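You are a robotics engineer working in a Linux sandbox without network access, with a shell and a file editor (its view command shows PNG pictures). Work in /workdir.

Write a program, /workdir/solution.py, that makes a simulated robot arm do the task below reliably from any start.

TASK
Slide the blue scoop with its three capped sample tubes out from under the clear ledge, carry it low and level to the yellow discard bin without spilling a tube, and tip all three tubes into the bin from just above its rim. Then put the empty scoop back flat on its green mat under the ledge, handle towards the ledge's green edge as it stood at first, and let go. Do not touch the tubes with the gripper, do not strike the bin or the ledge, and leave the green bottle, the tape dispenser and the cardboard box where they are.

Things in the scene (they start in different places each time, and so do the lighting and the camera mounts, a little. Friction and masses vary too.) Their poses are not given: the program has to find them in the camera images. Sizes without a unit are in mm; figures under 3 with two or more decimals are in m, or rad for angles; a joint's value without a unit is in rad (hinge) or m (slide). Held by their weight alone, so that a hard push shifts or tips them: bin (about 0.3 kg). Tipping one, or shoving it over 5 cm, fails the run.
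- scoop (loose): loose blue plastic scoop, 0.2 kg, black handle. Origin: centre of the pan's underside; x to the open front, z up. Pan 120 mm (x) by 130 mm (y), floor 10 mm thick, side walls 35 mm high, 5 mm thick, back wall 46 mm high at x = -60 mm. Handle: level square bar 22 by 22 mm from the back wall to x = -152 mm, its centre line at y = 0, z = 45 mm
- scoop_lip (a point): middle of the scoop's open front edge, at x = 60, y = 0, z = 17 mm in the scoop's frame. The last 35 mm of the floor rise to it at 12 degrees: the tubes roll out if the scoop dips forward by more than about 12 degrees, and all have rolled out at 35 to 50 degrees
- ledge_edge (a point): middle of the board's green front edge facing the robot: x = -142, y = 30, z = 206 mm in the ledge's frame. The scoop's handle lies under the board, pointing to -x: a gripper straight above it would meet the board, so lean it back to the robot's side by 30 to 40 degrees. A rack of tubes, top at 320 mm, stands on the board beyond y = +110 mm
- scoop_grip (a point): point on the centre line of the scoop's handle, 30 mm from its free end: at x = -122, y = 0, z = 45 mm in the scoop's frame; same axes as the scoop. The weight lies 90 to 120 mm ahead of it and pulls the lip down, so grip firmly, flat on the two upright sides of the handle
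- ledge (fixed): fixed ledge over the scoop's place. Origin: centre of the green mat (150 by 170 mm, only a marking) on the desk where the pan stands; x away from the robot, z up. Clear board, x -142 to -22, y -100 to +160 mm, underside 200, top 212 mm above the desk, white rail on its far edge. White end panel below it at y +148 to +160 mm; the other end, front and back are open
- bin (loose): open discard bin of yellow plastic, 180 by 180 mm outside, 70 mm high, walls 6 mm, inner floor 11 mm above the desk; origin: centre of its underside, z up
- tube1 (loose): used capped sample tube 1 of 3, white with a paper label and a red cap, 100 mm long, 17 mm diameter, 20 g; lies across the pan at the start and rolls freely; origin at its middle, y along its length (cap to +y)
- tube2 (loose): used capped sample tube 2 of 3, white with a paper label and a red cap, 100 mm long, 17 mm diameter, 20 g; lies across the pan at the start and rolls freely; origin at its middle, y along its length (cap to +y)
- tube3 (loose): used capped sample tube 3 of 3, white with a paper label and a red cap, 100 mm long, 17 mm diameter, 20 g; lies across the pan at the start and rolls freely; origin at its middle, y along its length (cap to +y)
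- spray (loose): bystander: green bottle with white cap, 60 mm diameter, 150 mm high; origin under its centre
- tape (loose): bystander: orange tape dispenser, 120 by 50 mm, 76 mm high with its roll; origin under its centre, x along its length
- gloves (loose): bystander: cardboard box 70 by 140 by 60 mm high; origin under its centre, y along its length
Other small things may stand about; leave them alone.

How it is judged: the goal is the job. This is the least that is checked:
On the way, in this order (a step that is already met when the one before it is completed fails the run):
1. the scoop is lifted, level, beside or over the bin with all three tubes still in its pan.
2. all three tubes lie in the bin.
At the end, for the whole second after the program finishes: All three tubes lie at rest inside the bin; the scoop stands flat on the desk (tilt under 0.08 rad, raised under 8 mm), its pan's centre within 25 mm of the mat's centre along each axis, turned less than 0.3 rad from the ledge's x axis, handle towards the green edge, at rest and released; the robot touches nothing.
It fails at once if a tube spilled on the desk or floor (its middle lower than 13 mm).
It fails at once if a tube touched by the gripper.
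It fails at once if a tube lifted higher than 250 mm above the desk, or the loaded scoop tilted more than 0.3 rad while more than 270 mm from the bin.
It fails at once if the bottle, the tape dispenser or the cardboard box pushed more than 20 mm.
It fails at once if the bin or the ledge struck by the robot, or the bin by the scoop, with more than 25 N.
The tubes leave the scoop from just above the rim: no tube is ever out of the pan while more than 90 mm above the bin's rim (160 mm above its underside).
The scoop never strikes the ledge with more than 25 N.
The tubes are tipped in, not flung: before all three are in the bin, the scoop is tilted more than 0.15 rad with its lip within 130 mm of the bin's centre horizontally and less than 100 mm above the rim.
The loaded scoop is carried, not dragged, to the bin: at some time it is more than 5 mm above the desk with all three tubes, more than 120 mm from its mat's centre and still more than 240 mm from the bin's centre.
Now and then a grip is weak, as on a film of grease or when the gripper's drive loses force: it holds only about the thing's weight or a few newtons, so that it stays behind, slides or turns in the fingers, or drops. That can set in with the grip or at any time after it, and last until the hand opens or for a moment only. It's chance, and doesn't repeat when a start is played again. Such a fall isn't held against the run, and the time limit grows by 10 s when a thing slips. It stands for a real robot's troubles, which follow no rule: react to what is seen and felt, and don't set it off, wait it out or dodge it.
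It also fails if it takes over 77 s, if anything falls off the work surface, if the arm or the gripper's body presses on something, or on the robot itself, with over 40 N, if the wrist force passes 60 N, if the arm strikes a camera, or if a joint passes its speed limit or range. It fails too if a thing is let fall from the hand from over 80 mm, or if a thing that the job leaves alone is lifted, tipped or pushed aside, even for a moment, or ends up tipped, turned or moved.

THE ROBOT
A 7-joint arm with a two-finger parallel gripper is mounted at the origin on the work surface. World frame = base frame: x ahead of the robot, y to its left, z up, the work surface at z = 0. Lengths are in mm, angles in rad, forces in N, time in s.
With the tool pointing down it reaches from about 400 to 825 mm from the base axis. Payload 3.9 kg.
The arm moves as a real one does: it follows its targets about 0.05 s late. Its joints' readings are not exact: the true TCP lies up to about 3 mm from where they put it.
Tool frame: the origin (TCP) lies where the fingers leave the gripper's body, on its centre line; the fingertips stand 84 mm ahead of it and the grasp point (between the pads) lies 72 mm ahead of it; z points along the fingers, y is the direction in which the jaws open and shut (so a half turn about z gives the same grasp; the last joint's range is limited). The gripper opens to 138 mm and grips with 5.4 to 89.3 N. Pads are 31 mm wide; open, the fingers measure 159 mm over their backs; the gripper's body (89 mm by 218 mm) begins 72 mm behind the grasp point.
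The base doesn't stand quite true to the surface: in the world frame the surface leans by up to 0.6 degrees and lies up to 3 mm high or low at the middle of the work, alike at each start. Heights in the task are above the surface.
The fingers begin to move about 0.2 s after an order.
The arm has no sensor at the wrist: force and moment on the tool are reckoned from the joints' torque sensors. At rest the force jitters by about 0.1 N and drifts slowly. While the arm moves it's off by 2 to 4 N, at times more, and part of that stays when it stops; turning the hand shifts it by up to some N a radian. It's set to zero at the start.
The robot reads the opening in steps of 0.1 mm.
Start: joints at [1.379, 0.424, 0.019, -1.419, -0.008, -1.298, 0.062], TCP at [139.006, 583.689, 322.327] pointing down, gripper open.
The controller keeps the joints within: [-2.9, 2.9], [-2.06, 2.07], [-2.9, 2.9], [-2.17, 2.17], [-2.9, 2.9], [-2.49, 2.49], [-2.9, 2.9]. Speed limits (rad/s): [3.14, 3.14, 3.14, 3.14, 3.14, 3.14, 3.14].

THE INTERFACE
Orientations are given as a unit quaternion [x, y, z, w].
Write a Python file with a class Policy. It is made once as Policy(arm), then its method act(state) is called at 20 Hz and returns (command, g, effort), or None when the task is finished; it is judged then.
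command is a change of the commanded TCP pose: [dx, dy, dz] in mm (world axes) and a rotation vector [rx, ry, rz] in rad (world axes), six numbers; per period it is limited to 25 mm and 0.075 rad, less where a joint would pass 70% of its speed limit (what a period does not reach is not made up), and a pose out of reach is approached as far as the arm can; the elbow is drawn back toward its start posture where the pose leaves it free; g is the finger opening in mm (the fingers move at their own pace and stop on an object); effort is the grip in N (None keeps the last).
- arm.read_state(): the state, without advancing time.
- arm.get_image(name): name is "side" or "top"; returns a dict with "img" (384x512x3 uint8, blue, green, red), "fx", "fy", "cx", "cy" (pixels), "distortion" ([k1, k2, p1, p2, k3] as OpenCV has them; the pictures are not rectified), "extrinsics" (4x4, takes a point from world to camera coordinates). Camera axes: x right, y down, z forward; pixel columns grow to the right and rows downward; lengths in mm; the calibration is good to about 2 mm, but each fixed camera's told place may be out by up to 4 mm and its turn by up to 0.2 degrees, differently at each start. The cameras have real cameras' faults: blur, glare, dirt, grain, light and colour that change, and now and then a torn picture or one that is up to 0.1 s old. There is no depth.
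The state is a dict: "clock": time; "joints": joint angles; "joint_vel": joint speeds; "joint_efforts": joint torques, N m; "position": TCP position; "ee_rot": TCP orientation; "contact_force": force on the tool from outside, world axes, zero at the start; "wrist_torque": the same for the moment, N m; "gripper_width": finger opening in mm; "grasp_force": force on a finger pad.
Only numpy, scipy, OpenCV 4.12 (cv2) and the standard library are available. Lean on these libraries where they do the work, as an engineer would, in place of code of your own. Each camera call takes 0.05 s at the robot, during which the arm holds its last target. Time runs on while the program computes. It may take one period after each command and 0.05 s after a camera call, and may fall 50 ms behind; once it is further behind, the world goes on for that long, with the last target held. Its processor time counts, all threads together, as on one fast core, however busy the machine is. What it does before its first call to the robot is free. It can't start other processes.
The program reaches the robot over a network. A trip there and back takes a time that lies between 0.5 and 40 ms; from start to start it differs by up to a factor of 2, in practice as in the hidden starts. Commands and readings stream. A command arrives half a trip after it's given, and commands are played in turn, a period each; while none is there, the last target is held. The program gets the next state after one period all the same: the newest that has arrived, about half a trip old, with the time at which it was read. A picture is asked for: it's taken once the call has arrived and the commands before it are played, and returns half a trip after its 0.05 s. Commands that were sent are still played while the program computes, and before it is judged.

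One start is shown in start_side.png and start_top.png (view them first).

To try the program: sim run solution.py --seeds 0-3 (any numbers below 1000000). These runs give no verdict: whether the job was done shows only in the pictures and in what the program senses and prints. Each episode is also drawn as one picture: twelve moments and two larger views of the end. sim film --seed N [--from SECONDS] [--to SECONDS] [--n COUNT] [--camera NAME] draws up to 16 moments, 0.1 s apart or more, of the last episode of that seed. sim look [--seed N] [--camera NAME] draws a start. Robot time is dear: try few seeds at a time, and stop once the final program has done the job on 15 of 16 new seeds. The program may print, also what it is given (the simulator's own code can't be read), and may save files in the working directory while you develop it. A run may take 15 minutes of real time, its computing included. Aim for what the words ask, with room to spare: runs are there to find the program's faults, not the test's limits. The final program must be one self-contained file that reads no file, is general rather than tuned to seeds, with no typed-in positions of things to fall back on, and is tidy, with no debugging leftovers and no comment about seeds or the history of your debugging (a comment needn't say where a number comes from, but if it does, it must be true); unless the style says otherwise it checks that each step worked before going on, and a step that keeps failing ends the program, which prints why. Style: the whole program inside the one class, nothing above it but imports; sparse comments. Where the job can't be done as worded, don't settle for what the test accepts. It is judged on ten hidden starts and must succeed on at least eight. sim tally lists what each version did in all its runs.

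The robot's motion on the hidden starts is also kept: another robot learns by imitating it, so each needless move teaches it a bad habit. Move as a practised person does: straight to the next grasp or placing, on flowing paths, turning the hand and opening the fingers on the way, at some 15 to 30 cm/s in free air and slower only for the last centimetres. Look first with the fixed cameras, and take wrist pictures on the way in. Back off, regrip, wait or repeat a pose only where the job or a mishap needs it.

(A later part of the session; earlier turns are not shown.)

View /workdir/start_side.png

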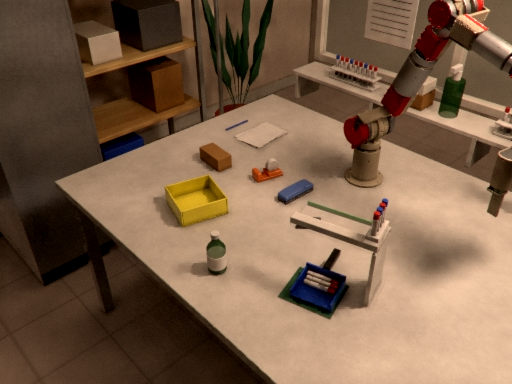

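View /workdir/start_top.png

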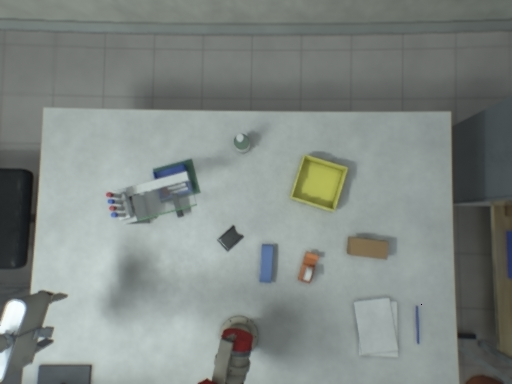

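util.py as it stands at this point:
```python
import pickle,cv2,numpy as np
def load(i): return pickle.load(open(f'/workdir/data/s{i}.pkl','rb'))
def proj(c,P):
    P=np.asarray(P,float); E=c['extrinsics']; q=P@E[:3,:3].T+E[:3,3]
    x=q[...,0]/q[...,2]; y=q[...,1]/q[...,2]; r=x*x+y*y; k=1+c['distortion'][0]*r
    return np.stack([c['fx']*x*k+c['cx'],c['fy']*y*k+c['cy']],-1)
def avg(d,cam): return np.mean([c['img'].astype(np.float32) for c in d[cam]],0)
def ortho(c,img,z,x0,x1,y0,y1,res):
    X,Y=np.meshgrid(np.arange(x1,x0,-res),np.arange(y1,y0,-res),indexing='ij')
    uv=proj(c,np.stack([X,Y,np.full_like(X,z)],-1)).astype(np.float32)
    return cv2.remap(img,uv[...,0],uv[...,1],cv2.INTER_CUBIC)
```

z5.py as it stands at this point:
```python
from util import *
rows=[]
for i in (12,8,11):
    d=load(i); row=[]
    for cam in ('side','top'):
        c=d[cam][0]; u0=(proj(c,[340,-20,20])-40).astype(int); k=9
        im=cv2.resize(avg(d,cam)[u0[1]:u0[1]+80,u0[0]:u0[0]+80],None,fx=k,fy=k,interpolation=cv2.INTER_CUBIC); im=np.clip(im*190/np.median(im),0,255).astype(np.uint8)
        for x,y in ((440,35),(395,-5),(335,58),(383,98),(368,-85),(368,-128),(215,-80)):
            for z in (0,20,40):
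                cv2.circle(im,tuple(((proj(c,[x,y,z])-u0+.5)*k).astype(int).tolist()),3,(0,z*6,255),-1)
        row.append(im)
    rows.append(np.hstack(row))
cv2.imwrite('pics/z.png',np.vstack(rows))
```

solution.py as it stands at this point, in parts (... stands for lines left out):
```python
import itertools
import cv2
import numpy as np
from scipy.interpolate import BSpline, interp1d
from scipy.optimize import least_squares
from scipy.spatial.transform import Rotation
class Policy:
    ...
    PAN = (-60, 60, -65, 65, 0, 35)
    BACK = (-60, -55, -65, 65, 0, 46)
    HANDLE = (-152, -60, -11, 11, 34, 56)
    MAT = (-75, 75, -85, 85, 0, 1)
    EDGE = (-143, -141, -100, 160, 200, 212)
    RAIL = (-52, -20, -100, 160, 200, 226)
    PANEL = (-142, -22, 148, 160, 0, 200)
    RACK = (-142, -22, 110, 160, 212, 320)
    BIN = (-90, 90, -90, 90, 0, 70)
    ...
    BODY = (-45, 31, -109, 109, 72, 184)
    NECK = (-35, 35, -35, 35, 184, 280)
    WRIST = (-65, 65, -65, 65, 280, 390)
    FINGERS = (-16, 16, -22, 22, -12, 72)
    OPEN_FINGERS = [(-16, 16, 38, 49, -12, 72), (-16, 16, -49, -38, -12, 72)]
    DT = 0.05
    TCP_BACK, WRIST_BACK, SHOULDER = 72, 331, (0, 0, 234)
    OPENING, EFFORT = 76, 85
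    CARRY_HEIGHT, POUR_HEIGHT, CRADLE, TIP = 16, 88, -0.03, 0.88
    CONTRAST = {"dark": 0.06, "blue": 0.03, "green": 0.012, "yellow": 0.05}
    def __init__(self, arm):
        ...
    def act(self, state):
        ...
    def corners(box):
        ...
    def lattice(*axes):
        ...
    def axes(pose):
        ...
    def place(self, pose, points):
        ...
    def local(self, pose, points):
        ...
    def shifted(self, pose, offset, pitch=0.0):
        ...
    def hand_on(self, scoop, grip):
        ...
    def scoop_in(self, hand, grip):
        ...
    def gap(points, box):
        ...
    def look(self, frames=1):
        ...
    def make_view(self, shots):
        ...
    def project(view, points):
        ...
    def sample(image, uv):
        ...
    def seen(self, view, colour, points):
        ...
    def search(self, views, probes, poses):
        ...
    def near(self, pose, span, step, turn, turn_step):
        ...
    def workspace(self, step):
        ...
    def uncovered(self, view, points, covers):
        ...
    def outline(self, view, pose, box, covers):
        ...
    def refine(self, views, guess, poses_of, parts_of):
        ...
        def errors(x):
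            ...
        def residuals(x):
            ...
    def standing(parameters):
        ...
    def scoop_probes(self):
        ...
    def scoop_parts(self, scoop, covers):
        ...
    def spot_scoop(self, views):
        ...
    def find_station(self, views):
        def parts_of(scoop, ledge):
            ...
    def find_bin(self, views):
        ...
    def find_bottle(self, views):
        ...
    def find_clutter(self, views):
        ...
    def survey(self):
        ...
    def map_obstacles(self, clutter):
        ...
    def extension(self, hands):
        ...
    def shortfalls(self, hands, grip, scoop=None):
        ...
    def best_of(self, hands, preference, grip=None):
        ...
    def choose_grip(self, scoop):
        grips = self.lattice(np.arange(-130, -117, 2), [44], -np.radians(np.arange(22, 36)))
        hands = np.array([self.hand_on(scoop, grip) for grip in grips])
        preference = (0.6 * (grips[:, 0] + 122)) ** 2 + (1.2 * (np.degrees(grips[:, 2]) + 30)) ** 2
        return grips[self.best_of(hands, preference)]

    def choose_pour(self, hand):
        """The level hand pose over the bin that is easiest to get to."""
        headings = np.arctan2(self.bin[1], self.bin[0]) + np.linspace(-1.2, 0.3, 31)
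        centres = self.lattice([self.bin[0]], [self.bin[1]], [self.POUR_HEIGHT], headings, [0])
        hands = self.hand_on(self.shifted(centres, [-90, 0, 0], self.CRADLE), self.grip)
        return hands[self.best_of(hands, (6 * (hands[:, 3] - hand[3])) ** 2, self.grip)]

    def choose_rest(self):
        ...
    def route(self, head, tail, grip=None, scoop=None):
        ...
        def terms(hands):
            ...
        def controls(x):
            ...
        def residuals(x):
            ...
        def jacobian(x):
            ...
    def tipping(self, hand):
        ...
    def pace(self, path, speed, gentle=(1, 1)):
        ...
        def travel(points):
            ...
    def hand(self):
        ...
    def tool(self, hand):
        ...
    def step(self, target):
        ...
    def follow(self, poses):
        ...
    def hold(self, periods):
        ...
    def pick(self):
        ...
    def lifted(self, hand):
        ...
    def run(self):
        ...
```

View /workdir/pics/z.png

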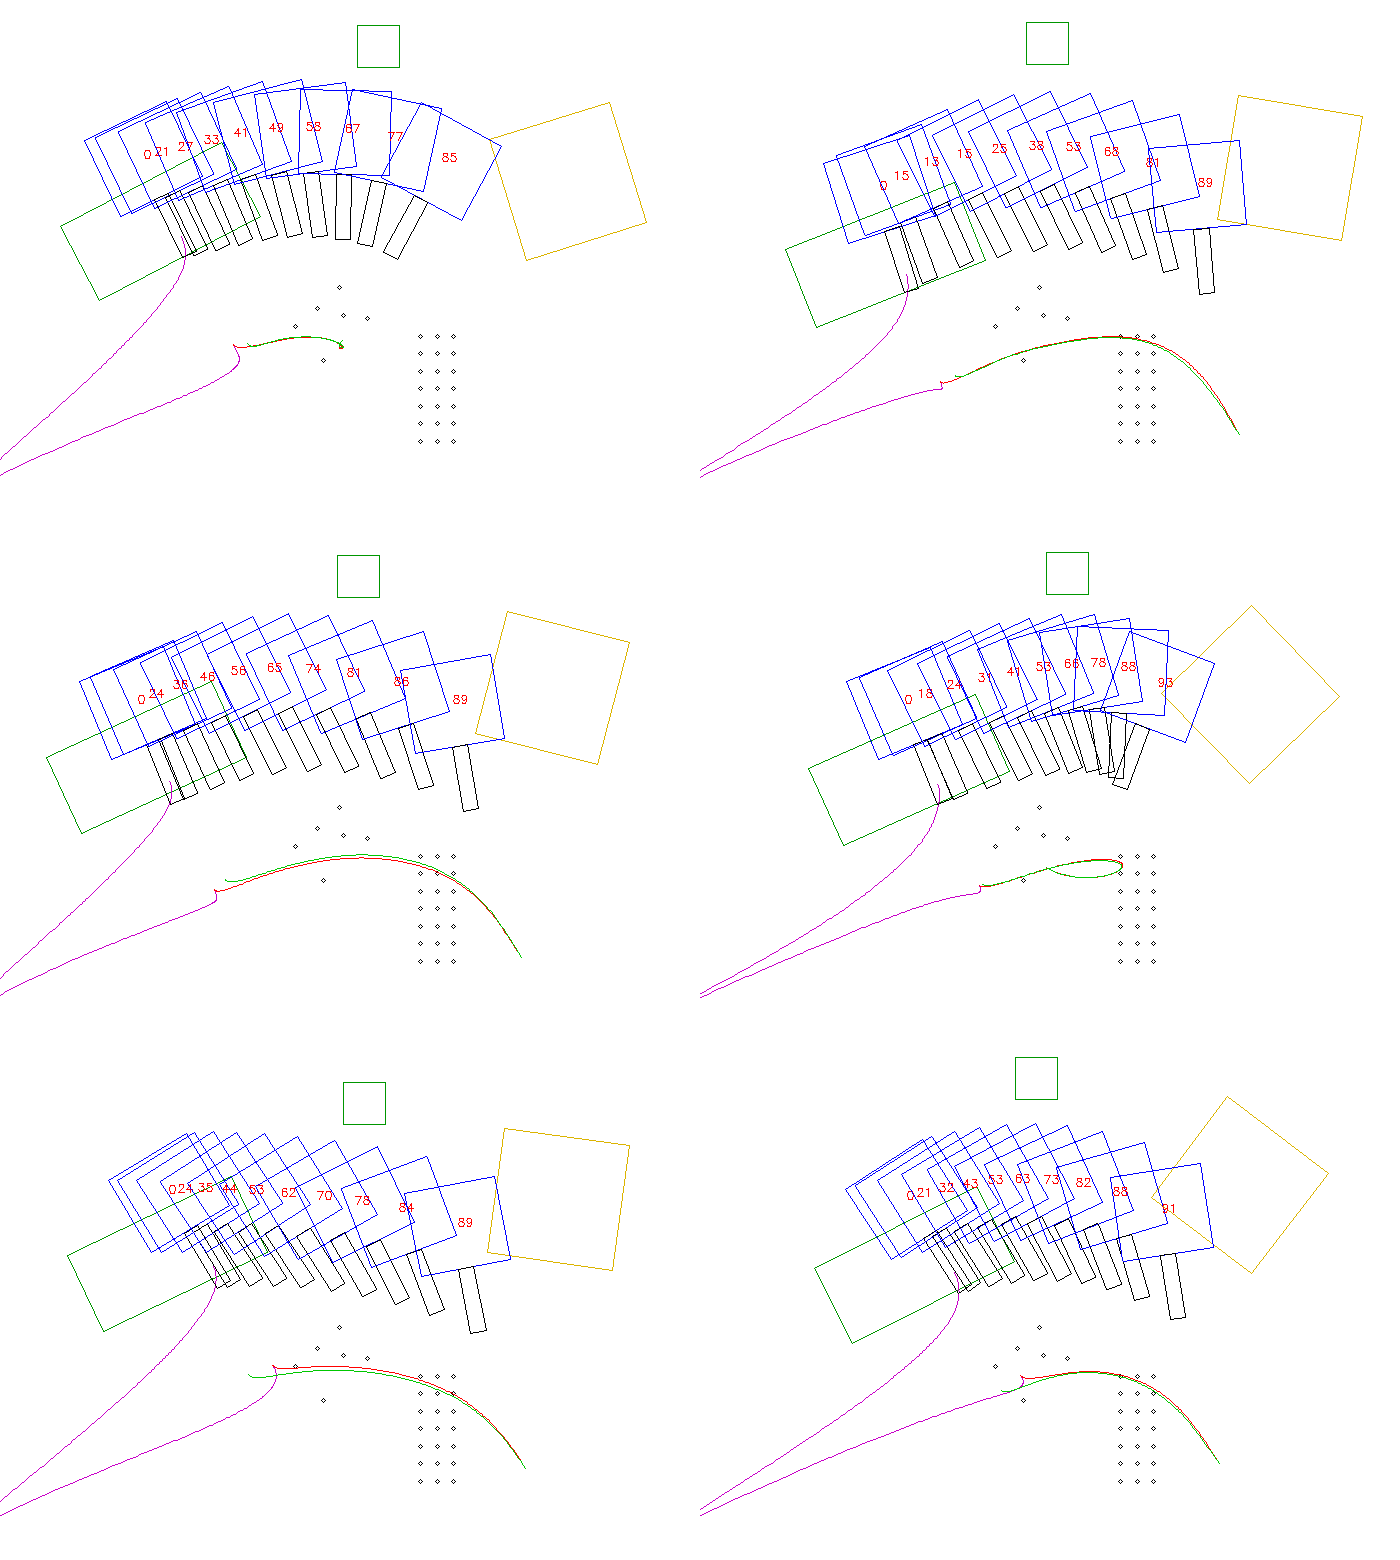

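```bash
cd /workdir; sed -i 's/np.linspace(-1.2, 0.3, 31)/np.linspace(-1.2, -0.1, 23)/; s/np.radians(np.arange(22, 36))/np.radians(np.arange(22, 31))/' solution.py
cat > harness.txt <<'E'


_Base = Policy
class Policy(_Base):
    def __init__(self, arm):
        import time
        outer = self
        self._log, self._pics = [], []
        self._name = '/workdir/logs/r%d.pkl' % (time.time() * 1e3 % 1e9)
        class Arm:
            def get_image(s, n):
                im = arm.get_image(n); outer._pics.append((len(outer._log), n, im)); return im
            def read_state(s): return arm.read_state()
        print(self._name)
        super().__init__(Arm())
    def act(self, state):
        import pickle
        c = super().act(state)
        c = self.meddle(state, c)
        self._log.append((state, self.targets[-1].copy(), c, getattr(self, 'error', np.zeros(6)), np.copy(getattr(self, 'grip', None))))
        if c is None or len(self._log) % 20 == 0:
            pickle.dump((self._log, self._pics, {k: getattr(self, k, None) for k in ('scoop', 'ledge', 'bin', 'bottle', 'obstacles')}), open(self._name, 'wb'))
        return c
    def meddle(self, state, c):
        return c
E
mkdir -p logs; cat > go.sh <<'E'
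#!/bin/bash
cat solution.py harness.txt $2 > dev.py
sim run dev.py --seeds $1 | tee last.txt
python3 - <<'P'
import re,os
seed=None
for l in open('last.txt'):
    m=re.match(r'seed (\d+):',l)
    if m: seed=m.group(1)
    m=re.search(r'/workdir/logs/r\d+.pkl',l)
    if m and os.path.exists(m.group(0)): os.rename(m.group(0),f'logs/s{seed}.pkl')
P
E
chmod +x go.sh; cat > show.py <<'E'
import pickle,sys,numpy as np
np.set_printoptions(precision=2,suppress=True,linewidth=250,formatter={'float':lambda x:'%6.2f'%x if abs(x)<10 else '%6.0f'%x})
log,pics,sc=pickle.load(open(f'logs/s{sys.argv[1]}.pkl','rb')); k=int(sys.argv[2]) if len(sys.argv)>2 else 4
a,b=(float(sys.argv[3]),float(sys.argv[4])) if len(sys.argv)>3 else (0,99)
for s,t,c,e,g in log[::k]:
    if a<=s['clock']<=b: print('%5.2f'%s['clock'],t,'e',e[:3].round(1),(e[3:]*57.3).round(1),'q',s['joints'][2:6],'F',s['contact_force'].round(1),'%.1f %.0f'%(s['gripper_width'],s['grasp_force']))
E
./go.sh 0; python3 show.py 0
```

```text
seed 0: ran (20.38 s, 0.58 s of it while the program computed)
  peaks (forces smoothed over 0.04 s; joint_speed as a share of its limit): {'wrist_N': 9.3, 'joint_speed': 0.67}
  printed:
    /workdir/logs/r219132621.pkl
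    [6.1312e+02 2.4567e+02 0.0000e+00 1.1000e-01 0.0000e+00] [6.0863e+02 2.3466e+02 0.0000e+00 6.0000e-02 0.0000e+00] [ 623.18 -319.      0.     -0.66    0.  ] [760.  10.] [ 83.   0.  44. 136.  80.] 210.0 0.53422725
    grip [-124.           44.           -0.52359878] [-123.93409971   41.19001693   -0.5247833 ] 21.608999999999998 84.98074650764465
    ([array([6.13533143e+02, 2.34390342e+02, 0.00000000e+00, 5.83343843e-02,
           0.00000000e+00]), array([6.07709585e+02, 2.34544058e+02, 0.00000000e+00, 4.79351913e-02,
           0.00000000e+00])], array([ 89.,   4.,  36., 121.,  96.]))
seed 0 drawn, picture: /workdir/pics/film_17_0.png
1 run
 0.00 [   134    586    244   1.34   0.01] e [ -0.50   0.10   0.00] [ -0.10  -0.40   0.00] q [  0.03  -1.42  -0.00  -1.29] F [  0.00   0.00   0.00] 137.6 0
 0.68 [   139    580    242   1.32  -0.00] e [  0.20  -2.10  -1.10] [ -0.10  -0.30  -0.10] q [  0.02  -1.42  -0.00  -1.29] F [ -0.90  -1.30  -1.90] 137.6 0
 0.88 [   153    564    236   1.27  -0.02] e [ -0.80  -1.30  -5.30] [ -0.30   0.20  -0.30] q [  0.00  -1.46  -0.00  -1.26] F [ -0.50   1.00   0.60] 99.2 0
 1.07 [   175    537    227   1.17  -0.05] e [ -2.60   0.20  -5.70] [ -0.20   0.30  -0.10] q [ -0.03  -1.54   0.00  -1.19] F [  0.00   0.80  -0.40] 76.4 0
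 1.27 [   201    506    216   1.06  -0.09] e [ -1.70   1.40  -5.10] [  0.20   0.10  -0.20] q [ -0.08  -1.64   0.01  -1.11] F [  1.20   0.10   1.60] 76.0 0
 1.48 [   228    475    205   0.96  -0.13] e [ -1.40   1.20  -4.30] [  0.10   0.00  -0.10] q [ -0.12  -1.74   0.01  -1.02] F [  1.40   0.60  -0.40] 76.0 0
 1.68 [   254    444    193   0.85  -0.17] e [ -0.50   0.70  -3.50] [  0.00  -0.10   0.00] q [ -0.17  -1.82   0.01  -0.93] F [  2.10   1.40  -0.80] 76.0 0
 1.88 [   280    414    182   0.74  -0.21] e [ -0.60   0.60  -3.00] [ -0.00  -0.10   0.00] q [ -0.21  -1.90  -0.01  -0.84] F [  3.10   0.10  -0.70] 76.0 0
 2.08 [   306    384    170   0.64  -0.25] e [ -0.60   0.40  -2.50] [ -0.00  -0.10   0.10] q [ -0.26  -1.97  -0.03  -0.75] F [  2.00  -1.30  -0.40] 76.0 0
 2.27 [   332    355    157   0.54  -0.29] e [ -0.60   0.30  -2.30] [ -0.10  -0.10   0.10] q [ -0.31  -2.03  -0.06  -0.66] F [  0.40  -1.50   1.10] 76.0 0
 2.48 [   360    326    144   0.44  -0.33] e [ -0.70   0.00  -4.40] [ -0.40   0.10   0.10] q [ -0.37  -2.08  -0.08  -0.57] F [  3.80  -2.70   0.90] 76.0 0
 2.67 [   387    298    129   0.34  -0.38] e [ -1.00   0.00  -3.60] [ -0.40   0.10   0.10] q [ -0.45  -2.12  -0.10  -0.47] F [  4.30  -2.30   1.60] 76.0 0
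 2.88 [   416    272    112   0.25  -0.42] e [ -2.00   1.10  -2.80] [ -0.20   0.10   0.20] q [ -0.54  -2.15  -0.07  -0.36] F [  4.40  -4.30   1.80] 76.0 0
 3.08 [   445    249     91   0.17  -0.47] e [ -0.80  -0.30  -1.80] [ -0.20  -0.10   0.00] q [ -0.64  -2.16   0.08  -0.26] F [  6.80  -4.60   1.70] 76.0 0
 3.27 [   471    236     69   0.12  -0.51] e [ -1.10   0.30  -1.90] [ -0.20   0.00   0.10] q [ -0.65  -2.16   0.23  -0.15] F [  4.00  -5.50   4.80] 76.0 0
 3.48 [   484    233     54   0.11  -0.52] e [ -4.40   6.80  -1.80] [ -0.10   0.20   1.00] q [ -0.60  -2.16   0.28  -0.07] F [  2.20  -5.40   3.60] 76.0 0
 3.67 [   488    232     46   0.11  -0.52] e [ -3.00   3.00   0.50] [ -0.10   0.20   0.50] q [ -0.56  -2.16   0.29  -0.03] F [  3.30  -5.20   2.20] 76.0 0
 3.88 [   490    233     44   0.11  -0.52] e [ -0.90   0.90   2.40] [  0.10   0.20   0.10] q [ -0.54  -2.16   0.29  -0.02] F [  3.80  -6.00   2.40] 76.0 0
 4.08 [   490    233     44   0.11  -0.52] e [ -0.00   0.60   2.90] [  0.10   0.10   0.10] q [ -0.54  -2.16   0.29  -0.02] F [  3.50  -5.30   2.80] 76.0 0
 4.28 [   490    233     44   0.11  -0.52] e [ -0.10   0.60   2.80] [  0.10   0.10   0.00] q [ -0.54  -2.16   0.29  -0.02] F [  4.00  -5.00   2.60] 63.1 0
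 4.47 [   490    233     44   0.11  -0.52] e [ -0.10   0.70   2.90] [  0.10   0.10   0.00] q [ -0.54  -2.16   0.29  -0.02] F [  4.20  -6.00   2.90] 21.6 85
 4.78 [   490    233     46   0.11  -0.53] e [  0.60  -0.00   3.30] [  0.10  -0.10   0.10] q [ -0.54  -2.16   0.29  -0.02] F [  5.50  -6.90   4.50] 21.6 85
 4.97 [   489    231     51   0.10  -0.54] e [  2.50  -0.50   3.90] [  0.20  -0.40  -0.10] q [ -0.55  -2.16   0.29  -0.03] F [  2.80  -5.70  -3.40] 21.6 85
 5.17 [   487    226     59   0.10  -0.55] e [ -0.30  -0.90   0.90] [  0.00   0.00  -0.10] q [ -0.58  -2.16   0.33  -0.03] F [  3.20  -6.10  -0.40] 21.6 85
 5.38 [   483    215     69   0.09  -0.55] e [ -1.50  -2.00  -0.30] [ -0.10   0.20  -0.20] q [ -0.62  -2.16   0.43  -0.04] F [  4.20  -4.40  -0.50] 21.6 85
 5.58 [   478    200     78   0.07  -0.55] e [ -1.80  -2.40  -0.80] [ -0.00   0.20  -0.30] q [ -0.68  -2.16   0.58  -0.07] F [  5.10  -5.10  -1.30] 21.6 85
 5.78 [   474    185     85   0.05  -0.55] e [ -1.20  -1.50  -0.70] [  0.00   0.20  -0.30] q [ -0.75  -2.16   0.73  -0.11] F [  4.50  -5.20  -1.20] 21.6 85
 5.97 [   471    167     94   0.03  -0.55] e [ -0.90  -1.60  -0.80] [ -0.10   0.10  -0.30] q [ -0.83  -2.16   0.85  -0.15] F [  5.20  -5.70  -0.60] 21.6 85
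 6.17 [   469    144    106  -0.00  -0.55] e [ -0.90  -2.00  -2.30] [ -0.40   0.20  -0.30] q [ -0.93  -2.16   0.95  -0.20] F [  5.60  -4.30  -0.90] 21.6 85
 6.38 [   468    114    121  -0.04  -0.55] e [ -0.30  -2.80  -1.50] [ -0.30   0.20  -0.50] q [ -1.04  -2.16   1.01  -0.26] F [  6.10  -5.00  -0.80] 21.6 85
 6.58 [   468     85    136  -0.09  -0.55] e [  0.70  -3.50  -0.00] [ -0.20   0.10  -0.50] q [ -1.12  -2.16   1.00  -0.31] F [  4.40  -5.10  -0.30] 21.6 85
 6.78 [   470     61    150  -0.13  -0.55] e [  4.30  -0.20   2.80] [ -0.10  -0.30  -0.20] q [ -1.19  -2.16   0.97  -0.35] F [  3.20  -5.90  -1.30] 21.6 85
 6.97 [   471     41    160  -0.17  -0.55] e [  1.60   1.10   1.20] [ -0.10  -0.10   0.20] q [ -1.25  -2.15   0.94  -0.39] F [  3.40  -6.00   0.40] 21.6 85
 7.17 [   474     22    169  -0.21  -0.55] e [  0.10   2.00   0.70] [  0.10  -0.10   0.30] q [ -1.28  -2.13   0.92  -0.42] F [  4.20  -6.10   0.20] 21.6 85
 7.38 [   477   1.20    178  -0.26  -0.55] e [ -0.20   1.30   0.70] [  0.20  -0.10   0.20] q [ -1.32  -2.12   0.90  -0.45] F [  4.40  -7.60  -0.70] 21.6 85
 7.58 [   481    -20    184  -0.31  -0.55] e [ -0.40   0.40   0.20] [  0.20  -0.00   0.10] q [ -1.34  -2.10   0.89  -0.48] F [  5.50  -6.40  -0.80] 21.6 85
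 7.78 [   486    -43    186  -0.39  -0.55] e [ -0.40   1.20  -0.00] [  0.10  -0.00   0.10] q [ -1.35  -2.08   0.89  -0.50] F [  5.50  -5.90  -0.90] 21.6 85
 7.97 [   490    -70    180  -0.49  -0.55] e [ -0.10   1.30  -1.20] [  0.40  -0.10  -0.20] q [ -1.35  -2.06   0.89  -0.52] F [  4.10  -8.70   0.20] 21.6 85
 8.18 [   490    -97    167  -0.59  -0.55] e [  0.70   5.90  -3.10] [  0.30   0.00   0.40] q [ -1.34  -2.05   0.92  -0.52] F [  3.90  -9.30   0.30] 21.6 85
 8.38 [   486   -123    151  -0.69  -0.55] e [  0.40   5.50  -2.80] [ -0.00   0.10   0.80] q [ -1.31  -2.05   0.95  -0.51] F [  3.10    -11   0.90] 21.6 85
 8.57 [   481   -144    137  -0.76  -0.55] e [ -3.10   3.90  -4.00] [  0.10   0.30   0.40] q [ -1.28  -2.05   0.98  -0.49] F [  2.90    -10  -0.10] 21.6 85
 8.78 [   478   -157    128  -0.81  -0.55] e [ -1.80   1.10  -0.80] [ -0.00   0.10   0.20] q [ -1.26  -2.05   1.01  -0.47] F [  3.50    -11  -0.70] 21.6 85
 8.97 [   477   -161    126  -0.82  -0.55] e [ -0.40  -0.70   1.20] [ -0.10  -0.00   0.10] q [ -1.24  -2.06   1.02  -0.46] F [  2.50    -12   0.30] 21.6 85
 9.31 [   477   -161    126  -0.82  -0.55] e [  0.10  -1.30   1.90] [ -0.10  -0.00   0.10] q [ -1.24  -2.06   1.02  -0.45] F [  1.60    -12   0.80] 21.6 85
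 9.51 [   478   -162    130  -0.82  -0.53] e [  3.70  -3.10   6.00] [ -0.30  -0.40   0.00] q [ -1.24  -2.06   1.01  -0.47] F [  2.10    -12  -2.50] 21.6 85
 9.71 [   479   -163    138  -0.82  -0.48] e [  0.90  -3.70   3.80] [ -0.00  -0.20  -0.30] q [ -1.26  -2.03   0.98  -0.53] F [  2.00    -14  -1.30] 21.6 85
 9.91 [   482   -167    152  -0.82  -0.40] e [  0.00  -6.60   5.80] [  0.30  -0.40  -0.80] q [ -1.28  -1.97   0.92  -0.65] F [  3.10    -12  -0.60] 21.6 85
10.11 [   486   -172    167  -0.82  -0.31] e [  1.00  -0.80   2.00] [  0.70  -0.20  -0.40] q [ -1.27  -1.88   0.82  -0.78] F [  2.40    -10   1.10] 21.6 85
10.31 [   492   -177    181  -0.82  -0.22] e [  2.30   3.70   1.80] [  0.50  -0.10   0.30] q [ -1.21  -1.79   0.72  -0.90] F [  3.60    -12  -1.80] 21.6 85
10.51 [   498   -184    194  -0.82  -0.13] e [  1.50   2.90   1.90] [  0.40  -0.00   0.50] q [ -1.13  -1.70   0.64  -1.02] F [  2.80    -10  -3.00] 21.6 85
10.71 [   505   -191    207  -0.82  -0.04] e [  1.10   2.30   2.30] [  0.30  -0.10   0.40] q [ -1.04  -1.59   0.58  -1.14] F [  3.00    -12  -2.10] 21.6 85
10.91 [   513   -200    219  -0.82   0.04] e [  0.60   1.90   2.60] [  0.20  -0.10   0.40] q [ -0.93  -1.49   0.53  -1.27] F [  2.90    -11  -4.00] 21.6 85
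11.11 [   521   -209    229  -0.82   0.13] e [  0.20   2.30  -1.20] [  0.20   0.50   0.30] q [ -0.83  -1.38   0.50  -1.40] F [  1.10    -12  -5.20] 21.6 85
11.31 [   530   -219    238  -0.82   0.22] e [ -0.90   2.40  -1.10] [  0.30   0.70   0.30] q [ -0.73  -1.27   0.47  -1.52] F [  1.10    -12  -6.50] 21.6 85
11.51 [   538   -227    245  -0.82   0.30] e [ -1.10   2.30  -0.40] [  0.20   0.50   0.30] q [ -0.63  -1.15   0.45  -1.64] F [  2.10    -11  -6.70] 21.6 85
11.71 [   543   -232    249  -0.82   0.34] e [ -1.30   2.30   0.20] [  0.10   0.40   0.30] q [ -0.55  -1.07   0.42  -1.73] F [  3.40    -11  -6.00] 21.6 85
11.91 [   545   -234    250  -0.82   0.35] e [ -1.30   2.00   0.30] [  0.00   0.20   0.20] q [ -0.48  -1.03   0.40  -1.77] F [  4.50    -11  -7.10] 21.6 85
12.38 [   544   -234    250  -0.82   0.35] e [ -1.60  -2.20  -1.10] [ -0.50  -0.50  -0.00] q [ -0.42  -1.02   0.37  -1.79] F [  2.60    -11  -7.10] 21.6 85
12.57 [   539   -229    246  -0.82   0.31] e [ -2.20  -0.80  -4.40] [ -0.40  -0.10  -0.20] q [ -0.39  -1.06   0.34  -1.75] F [  4.40    -10  -5.90] 21.6 85
12.78 [   530   -219    239  -0.82   0.22] e [ -1.30   0.90  -4.10] [ -0.40  -0.10  -0.00] q [ -0.38  -1.16   0.30  -1.64] F [  5.10    -10  -5.00] 21.6 85
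12.97 [   518   -206    226  -0.82   0.11] e [ -2.70  -1.40  -3.70] [ -0.60  -0.20  -0.30] q [ -0.38  -1.31   0.26  -1.48] F [  5.00    -14  -3.80] 21.6 85
13.18 [   507   -194    211  -0.82  -0.02] e [ -3.20  -4.30  -3.80] [ -0.60  -0.10  -0.50] q [ -0.39  -1.49   0.21  -1.27] F [  3.10    -12  -2.90] 21.6 85
13.38 [   497   -183    193  -0.82  -0.14] e [ -0.50  -5.60  -3.30] [ -0.70  -0.60  -0.40] q [ -0.41  -1.66   0.14  -1.07] F [  1.30    -11  -2.90] 21.6 85
13.57 [   489   -174    174  -0.82  -0.27] e [ -0.30  -4.20  -2.80] [ -0.50  -0.40  -0.20] q [ -0.44  -1.82   0.05  -0.86] F [  3.20    -12  -1.40] 21.6 85
13.78 [   482   -167    153  -0.82  -0.39] e [  0.00  -2.90  -2.20] [ -0.40  -0.30   0.00] q [ -0.51  -1.97  -0.07  -0.64] F [  4.40    -11  -0.80] 21.6 85
13.97 [   478   -163    133  -0.82  -0.51] e [ -0.20  -1.20  -3.70] [ -0.60   0.10   0.20] q [ -0.65  -2.10  -0.20  -0.42] F [  0.80    -11   2.10] 21.6 85
14.18 [   477   -144    138  -0.79  -0.55] e [  0.70  -2.30  -0.20] [ -0.90  -0.80  -0.00] q [ -0.86  -2.16  -0.02  -0.25] F [  3.20    -13  -2.20] 21.6 85
14.38 [   476   -108    160  -0.72  -0.55] e [  3.60   0.10   5.10] [ -0.40  -0.70   0.30] q [ -0.95  -2.16  -0.00  -0.29] F [  0.20    -12  -1.50] 21.6 85
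14.57 [   469    -70    178  -0.66  -0.55] e [  4.40   1.10   5.00] [ -0.20  -0.80   0.00] q [ -1.03  -2.16  -0.03  -0.35] F [  2.80    -12  -0.30] 21.6 85
14.78 [   457    -30    187  -0.61  -0.55] e [  2.50   2.90   2.80] [ -0.00  -0.60  -0.00] q [ -1.13  -2.16  -0.03  -0.40] F [  4.30    -11  -0.20] 21.6 85
14.97 [   446   3.11    184  -0.56  -0.55] e [ -0.90  -4.20  -0.50] [ -0.40  -0.20  -0.90] q [ -1.21  -2.16   0.06  -0.42] F [  4.20  -7.50  -0.70] 21.6 85
15.18 [   437     34    174  -0.52  -0.55] e [ -1.20  -4.20  -1.10] [ -0.50  -0.20  -0.60] q [ -1.28  -2.16   0.25  -0.43] F [  2.90    -11   1.50] 21.6 85
15.38 [   432     60    160  -0.48  -0.55] e [ -0.40  -4.60  -0.40] [ -0.40  -0.30  -0.70] q [ -1.31  -2.16   0.46  -0.44] F [  3.60    -11  -0.40] 21.6 85
15.57 [   429     85    145  -0.43  -0.55] e [  0.50  -3.80   0.10] [ -0.30  -0.30  -0.60] q [ -1.33  -2.16   0.64  -0.45] F [  4.70    -12   0.40] 21.6 85
15.78 [   429    115    125  -0.37  -0.55] e [  0.50  -0.70  -2.10] [ -0.30  -0.10  -0.10] q [ -1.32  -2.16   0.80  -0.45] F [  5.00  -9.10   1.20] 21.6 85
15.97 [   434    147    104  -0.29  -0.55] e [  1.10   0.60  -1.80] [ -0.50  -0.10   0.50] q [ -1.26  -2.16   0.88  -0.41] F [  4.20  -7.40   0.80] 21.6 85
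16.18 [   444    172     90  -0.21  -0.55] e [  5.50   0.60   1.70] [  0.40  -0.50  -0.30] q [ -1.16  -2.16   0.91  -0.34] F [  4.50  -8.60  -0.00] 21.6 85
16.38 [   454    191     78  -0.13  -0.55] e [  5.40   1.20   1.80] [  0.10  -0.30   0.20] q [ -1.06  -2.15   0.92  -0.28] F [  2.60  -7.80   1.50] 21.6 85
16.57 [   467    208     68  -0.05  -0.55] e [  4.60   0.60   1.50] [  0.00  -0.20   0.10] q [ -0.97  -2.14   0.92  -0.22] F [  5.00  -7.60   0.60] 21.6 85
16.77 [   478    220     58   0.01  -0.55] e [  3.80   0.10   0.90] [ -0.20  -0.10   0.20] q [ -0.85  -2.13   0.91  -0.16] F [  4.40  -6.50  -0.80] 21.6 85
16.98 [   483    226     49   0.05  -0.54] e [  2.20   0.90   0.40] [ -0.10  -0.00   0.10] q [ -0.75  -2.12   0.90  -0.12] F [  4.30  -7.50   0.20] 21.6 85
17.18 [   485    228     43   0.06  -0.53] e [ -2.20   4.20  -0.80] [ -0.20   0.50   0.80] q [ -0.70  -2.11   0.89  -0.10] F [  4.00  -6.40   1.30] 21.6 85
17.38 [   485    228     41   0.06  -0.52] e [ -3.80   2.30  -2.60] [ -0.00   0.80   0.10] q [ -0.68  -2.10   0.89  -0.10] F [  4.20  -7.60   0.50] 21.6 85
17.57 [   485    228     41   0.06  -0.52] e [ -3.90   2.20  -1.70] [  0.10   0.80   0.10] q [ -0.68  -2.10   0.89  -0.10] F [  3.50  -8.50  -0.40] 21.6 85
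17.77 [   485    228     41   0.06  -0.52] e [ -4.70   2.10  -1.10] [  0.10   0.90   0.40] q [ -0.68  -2.10   0.89  -0.10] F [  3.20  -7.50   1.70] 34.5 0
17.98 [   483    228     44   0.06  -0.52] e [ -2.70   0.20   0.50] [  0.10   0.50   0.10] q [ -0.68  -2.10   0.89  -0.10] F [  4.10  -7.30   1.90] 73.9 0
18.18 [   478    227     53   0.06  -0.52] e [ -2.70   0.10   1.20] [  0.20   0.40   0.00] q [ -0.72  -2.10   0.89  -0.13] F [  5.80  -6.00   1.00] 76.0 0
18.38 [   470    227     66   0.06  -0.52] e [ -3.10  -0.50   1.80] [  0.30   0.30  -0.00] q [ -0.78  -2.10   0.87  -0.16] F [  4.80  -7.70   1.70] 76.0 0
18.57 [   464    227     77   0.06  -0.52] e [ -3.50  -1.80   0.60] [  0.20   0.40  -0.10] q [ -0.85  -2.10   0.86  -0.20] F [  5.80  -6.90   3.90] 76.0 0
18.77 [   462    226     80   0.06  -0.52] e [  1.10  -4.00  -0.00] [  0.10   0.20  -0.50] q [ -0.89  -2.11   0.85  -0.22] F [  3.50  -4.20   2.10] 76.0 0
```

View /workdir/pics/film_17_0.png

```bash
cd /workdir; cat > pv.py <<'E'
import pickle,sys
from util import *
from solution import Policy
log,pics,sc=pickle.load(open(f'logs/s{sys.argv[1]}.pkl','rb')); p=Policy(None); tiles=[]
sel=pics[int(sys.argv[2]):int(sys.argv[3])]
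for i,n,c in sel:
    s,t,_,_,g=log[min(i,len(log)-1)]; p.state=s; h=p.hand(); pose=p.scoop_in(h,g) if g.shape else h
    u0=(proj(c,pose[:3]+[0,0,20])-55).astype(int).clip(0); k=4
    im=cv2.resize(c['img'][u0[1]:u0[1]+110,u0[0]:u0[0]+110],(440,440),interpolation=cv2.INTER_CUBIC); im=np.clip(im*(170/np.median(im)),0,255).astype(np.uint8)
    for ps,b in ((pose,p.PAN),(pose,p.HANDLE),(sc['bin'],p.BIN)):
        uv=(proj(c,p.place(ps,p.corners(b)))-u0+.5)*k; cv2.polylines(im,[cv2.convexHull(uv.astype(np.int32))],True,(0,0,255))
    cv2.putText(im,'%s %.1f'%(n,s['clock']),(5,15),0,.5,(0,255,255)); tiles.append(im)
while len(tiles)%4: tiles.append(tiles[0]*0)
cv2.imwrite('pics/z.png',np.vstack([np.hstack(tiles[j:j+4]) for j in range(0,len(tiles),4)]))
E
python3 pv.py 0 4 12
```

View /workdir/pics/z.png

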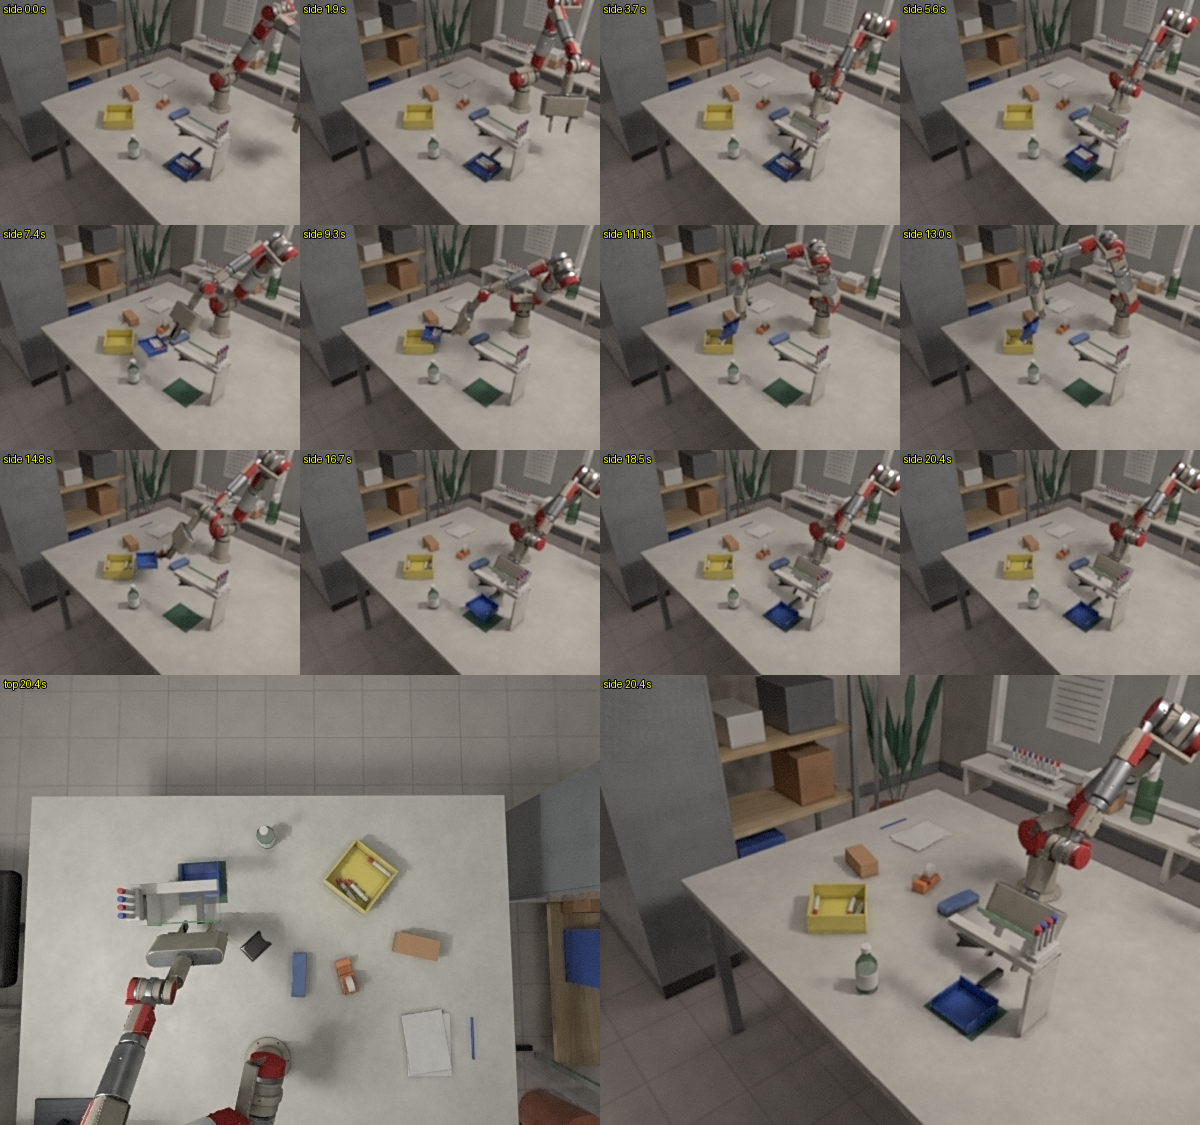

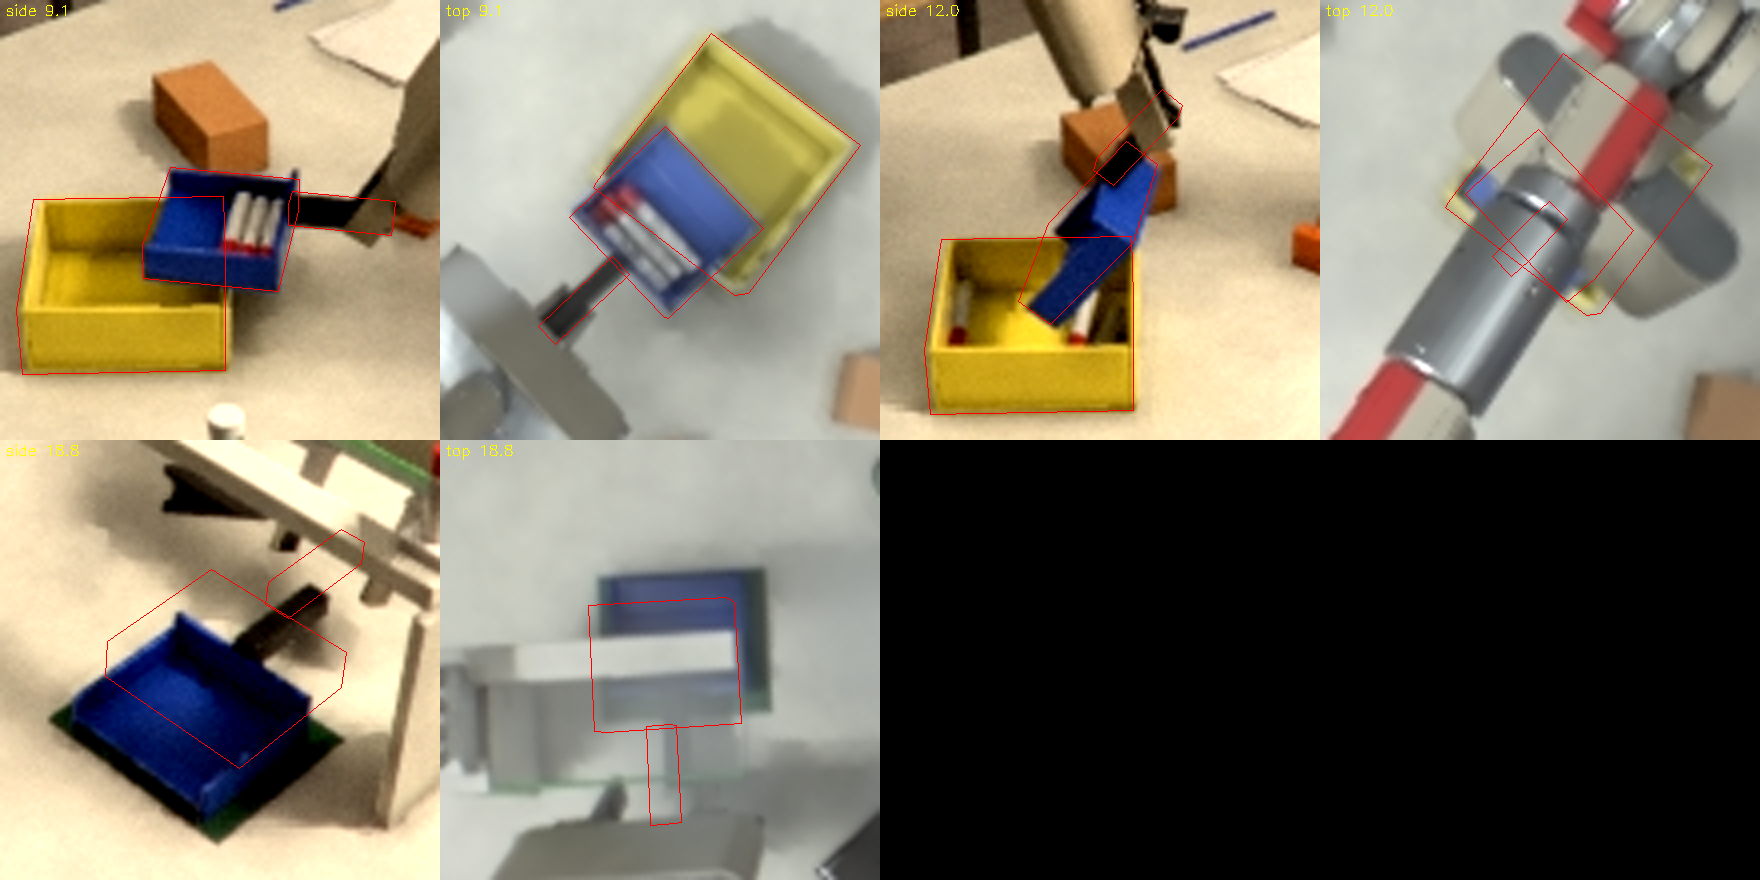

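```bash
cd /workdir; cat > touch.txt <<'E'
    def run(self):
        self.targets = [self.hand()] * 2
        self.survey()
        self.opening = 120
        pts = self.place(self.ledge, self.lattice([-142], np.linspace(-100,160,131), [200]))
        first = True
        for dyaw, x0 in ((0, -140), (-0.35, -172)):
            base = self.shifted(self.ledge, [x0, 0, 62], -0.47); base[3] += dyaw
            if first:
                yield from self.follow(self.pace(self.route([self.targets[-1]], [base], scoop=self.scoop), 260, (0, 1)))
            else:
                yield from self.follow(self.pace(np.linspace(self.targets[-1], self.shifted(self.ledge,[-150,0,62],-.47), 20), 100, (0,0)))
                yield from self.follow(self.pace(np.linspace(self.targets[-1], base, 20), 150, (0,0)))
            first = False
            n = self.axes(self.ledge)[:, 0]; f = []
            for i in range(90):
                yield self.step(base + np.r_[n * 0.8 * i, 0, 0])
                f.append(self.state['contact_force'] @ n)
                g = self.gap(self.local(self.hand(), pts), self.BODY)
                if g < 14 and i % 2 == 0: print(dyaw, 'gap %.1f f %.1f' % (g, f[-1] - np.median(f)))
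                if i > 8 and f[-1] - np.median(f) < -7: print('touch gap %.1f' % g); break
E
./go.sh 10-11 touch.txt | grep -v "^    \[" 
```

```text
seed 10: ran (14.03 s, 0.23 s of it while the program computed)
  peaks (forces smoothed over 0.04 s; joint_speed as a share of its limit): {'wrist_N': 12.08, 'joint_speed': 0.17}
  printed:
    /workdir/logs/r219220595.pkl
    0 gap 13.0 f -1.8
    0 gap 11.6 f -0.8
    0 gap 10.2 f -0.0
    0 gap 8.8 f -0.2
    0 gap 7.4 f -1.3
    0 gap 6.0 f -1.1
    0 gap 4.6 f -1.5
    0 gap 3.1 f -0.2
    0 gap 1.7 f 0.2
    0 gap 0.3 f 0.2
    0 gap -1.1 f -0.3
    0 gap -2.5 f -0.1
    0 gap -3.9 f -0.1
    0 gap -5.3 f 0.0
    0 gap -6.8 f 0.4
    0 gap -7.4 f -1.9
    0 gap -7.5 f -4.8
    0 gap -7.4 f -7.1
    touch gap -7.4
    -0.35 gap 13.3 f -0.3
    -0.35 gap 12.4 f -0.1
    -0.35 gap 11.5 f 0.1
    -0.35 gap 10.5 f 0.3
    -0.35 gap 9.3 f 0.3
    -0.35 gap 8.0 f -0.5
    -0.35 gap 6.7 f -0.8
    -0.35 gap 5.3 f -0.6
    -0.35 gap 3.9 f -0.2
    -0.35 gap 2.5 f -0.4
    -0.35 gap 1.1 f -0.1
    -0.35 gap -0.2 f 0.1
    -0.35 gap -1.6 f 0.3
    -0.35 gap -2.3 f 0.4
    -0.35 gap -3.7 f 0.2
    -0.35 gap -5.0 f -0.2
    -0.35 gap -5.8 f 0.4
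    -0.35 gap -7.1 f 0.9
    -0.35 gap -8.5 f 0.6
    -0.35 gap -9.2 f 0.6
    -0.35 gap -10.5 f 0.8
    -0.35 gap -10.5 f -1.2
    -0.35 gap -10.7 f -2.2
    -0.35 gap -10.8 f -7.1
    touch gap -10.8
seed 11: ran (13.5 s, 0.19 s of it while the program computed)
  peaks (forces smoothed over 0.04 s; joint_speed as a share of its limit): {'wrist_N': 17.85, 'joint_speed': 0.19}
  printed:
    /workdir/logs/r219220586.pkl
    0 gap 13.2 f 0.5
    0 gap 11.8 f -0.1
    0 gap 10.4 f -0.2
    0 gap 9.0 f 0.2
    0 gap 7.5 f -0.7
    0 gap 6.1 f -0.7
    0 gap 4.7 f -0.7
    0 gap 3.3 f -0.3
    0 gap 1.8 f 0.0
    0 gap 0.4 f 0.3
    0 gap -1.0 f 0.4
    0 gap -2.4 f -0.0
    0 gap -3.8 f -2.0
    0 gap -3.7 f -4.6
    0 gap -3.6 f -9.5
    touch gap -3.6
    -0.35 gap 13.6 f -1.4
    -0.35 gap 13.1 f -0.5
    -0.35 gap 12.1 f 0.2
    -0.35 gap 11.0 f 0.1
    -0.35 gap 9.8 f 0.2
    -0.35 gap 8.4 f 0.0
    -0.35 gap 7.0 f 0.3
    -0.35 gap 5.5 f 0.5
    -0.35 gap 4.1 f 0.5
    -0.35 gap 2.6 f 0.9
    -0.35 gap 1.3 f 0.7
    -0.35 gap -0.1 f 0.1
    -0.35 gap -1.5 f 1.0
    -0.35 gap -2.2 f 1.1
    -0.35 gap -3.6 f 1.0
    -0.35 gap -4.9 f 0.8
    -0.35 gap -5.7 f 1.1
    -0.35 gap -7.0 f 0.8
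    -0.35 gap -7.5 f -0.3
    -0.35 gap -7.4 f -0.8
    -0.35 gap -7.4 f -3.3
    -0.35 gap -7.7 f -13.1
    touch gap -7.7
seed 10 drawn, picture: /workdir/pics/film_19_10.png
seed 11 drawn, picture: /workdir/pics/film_19_11.png
2 run
```

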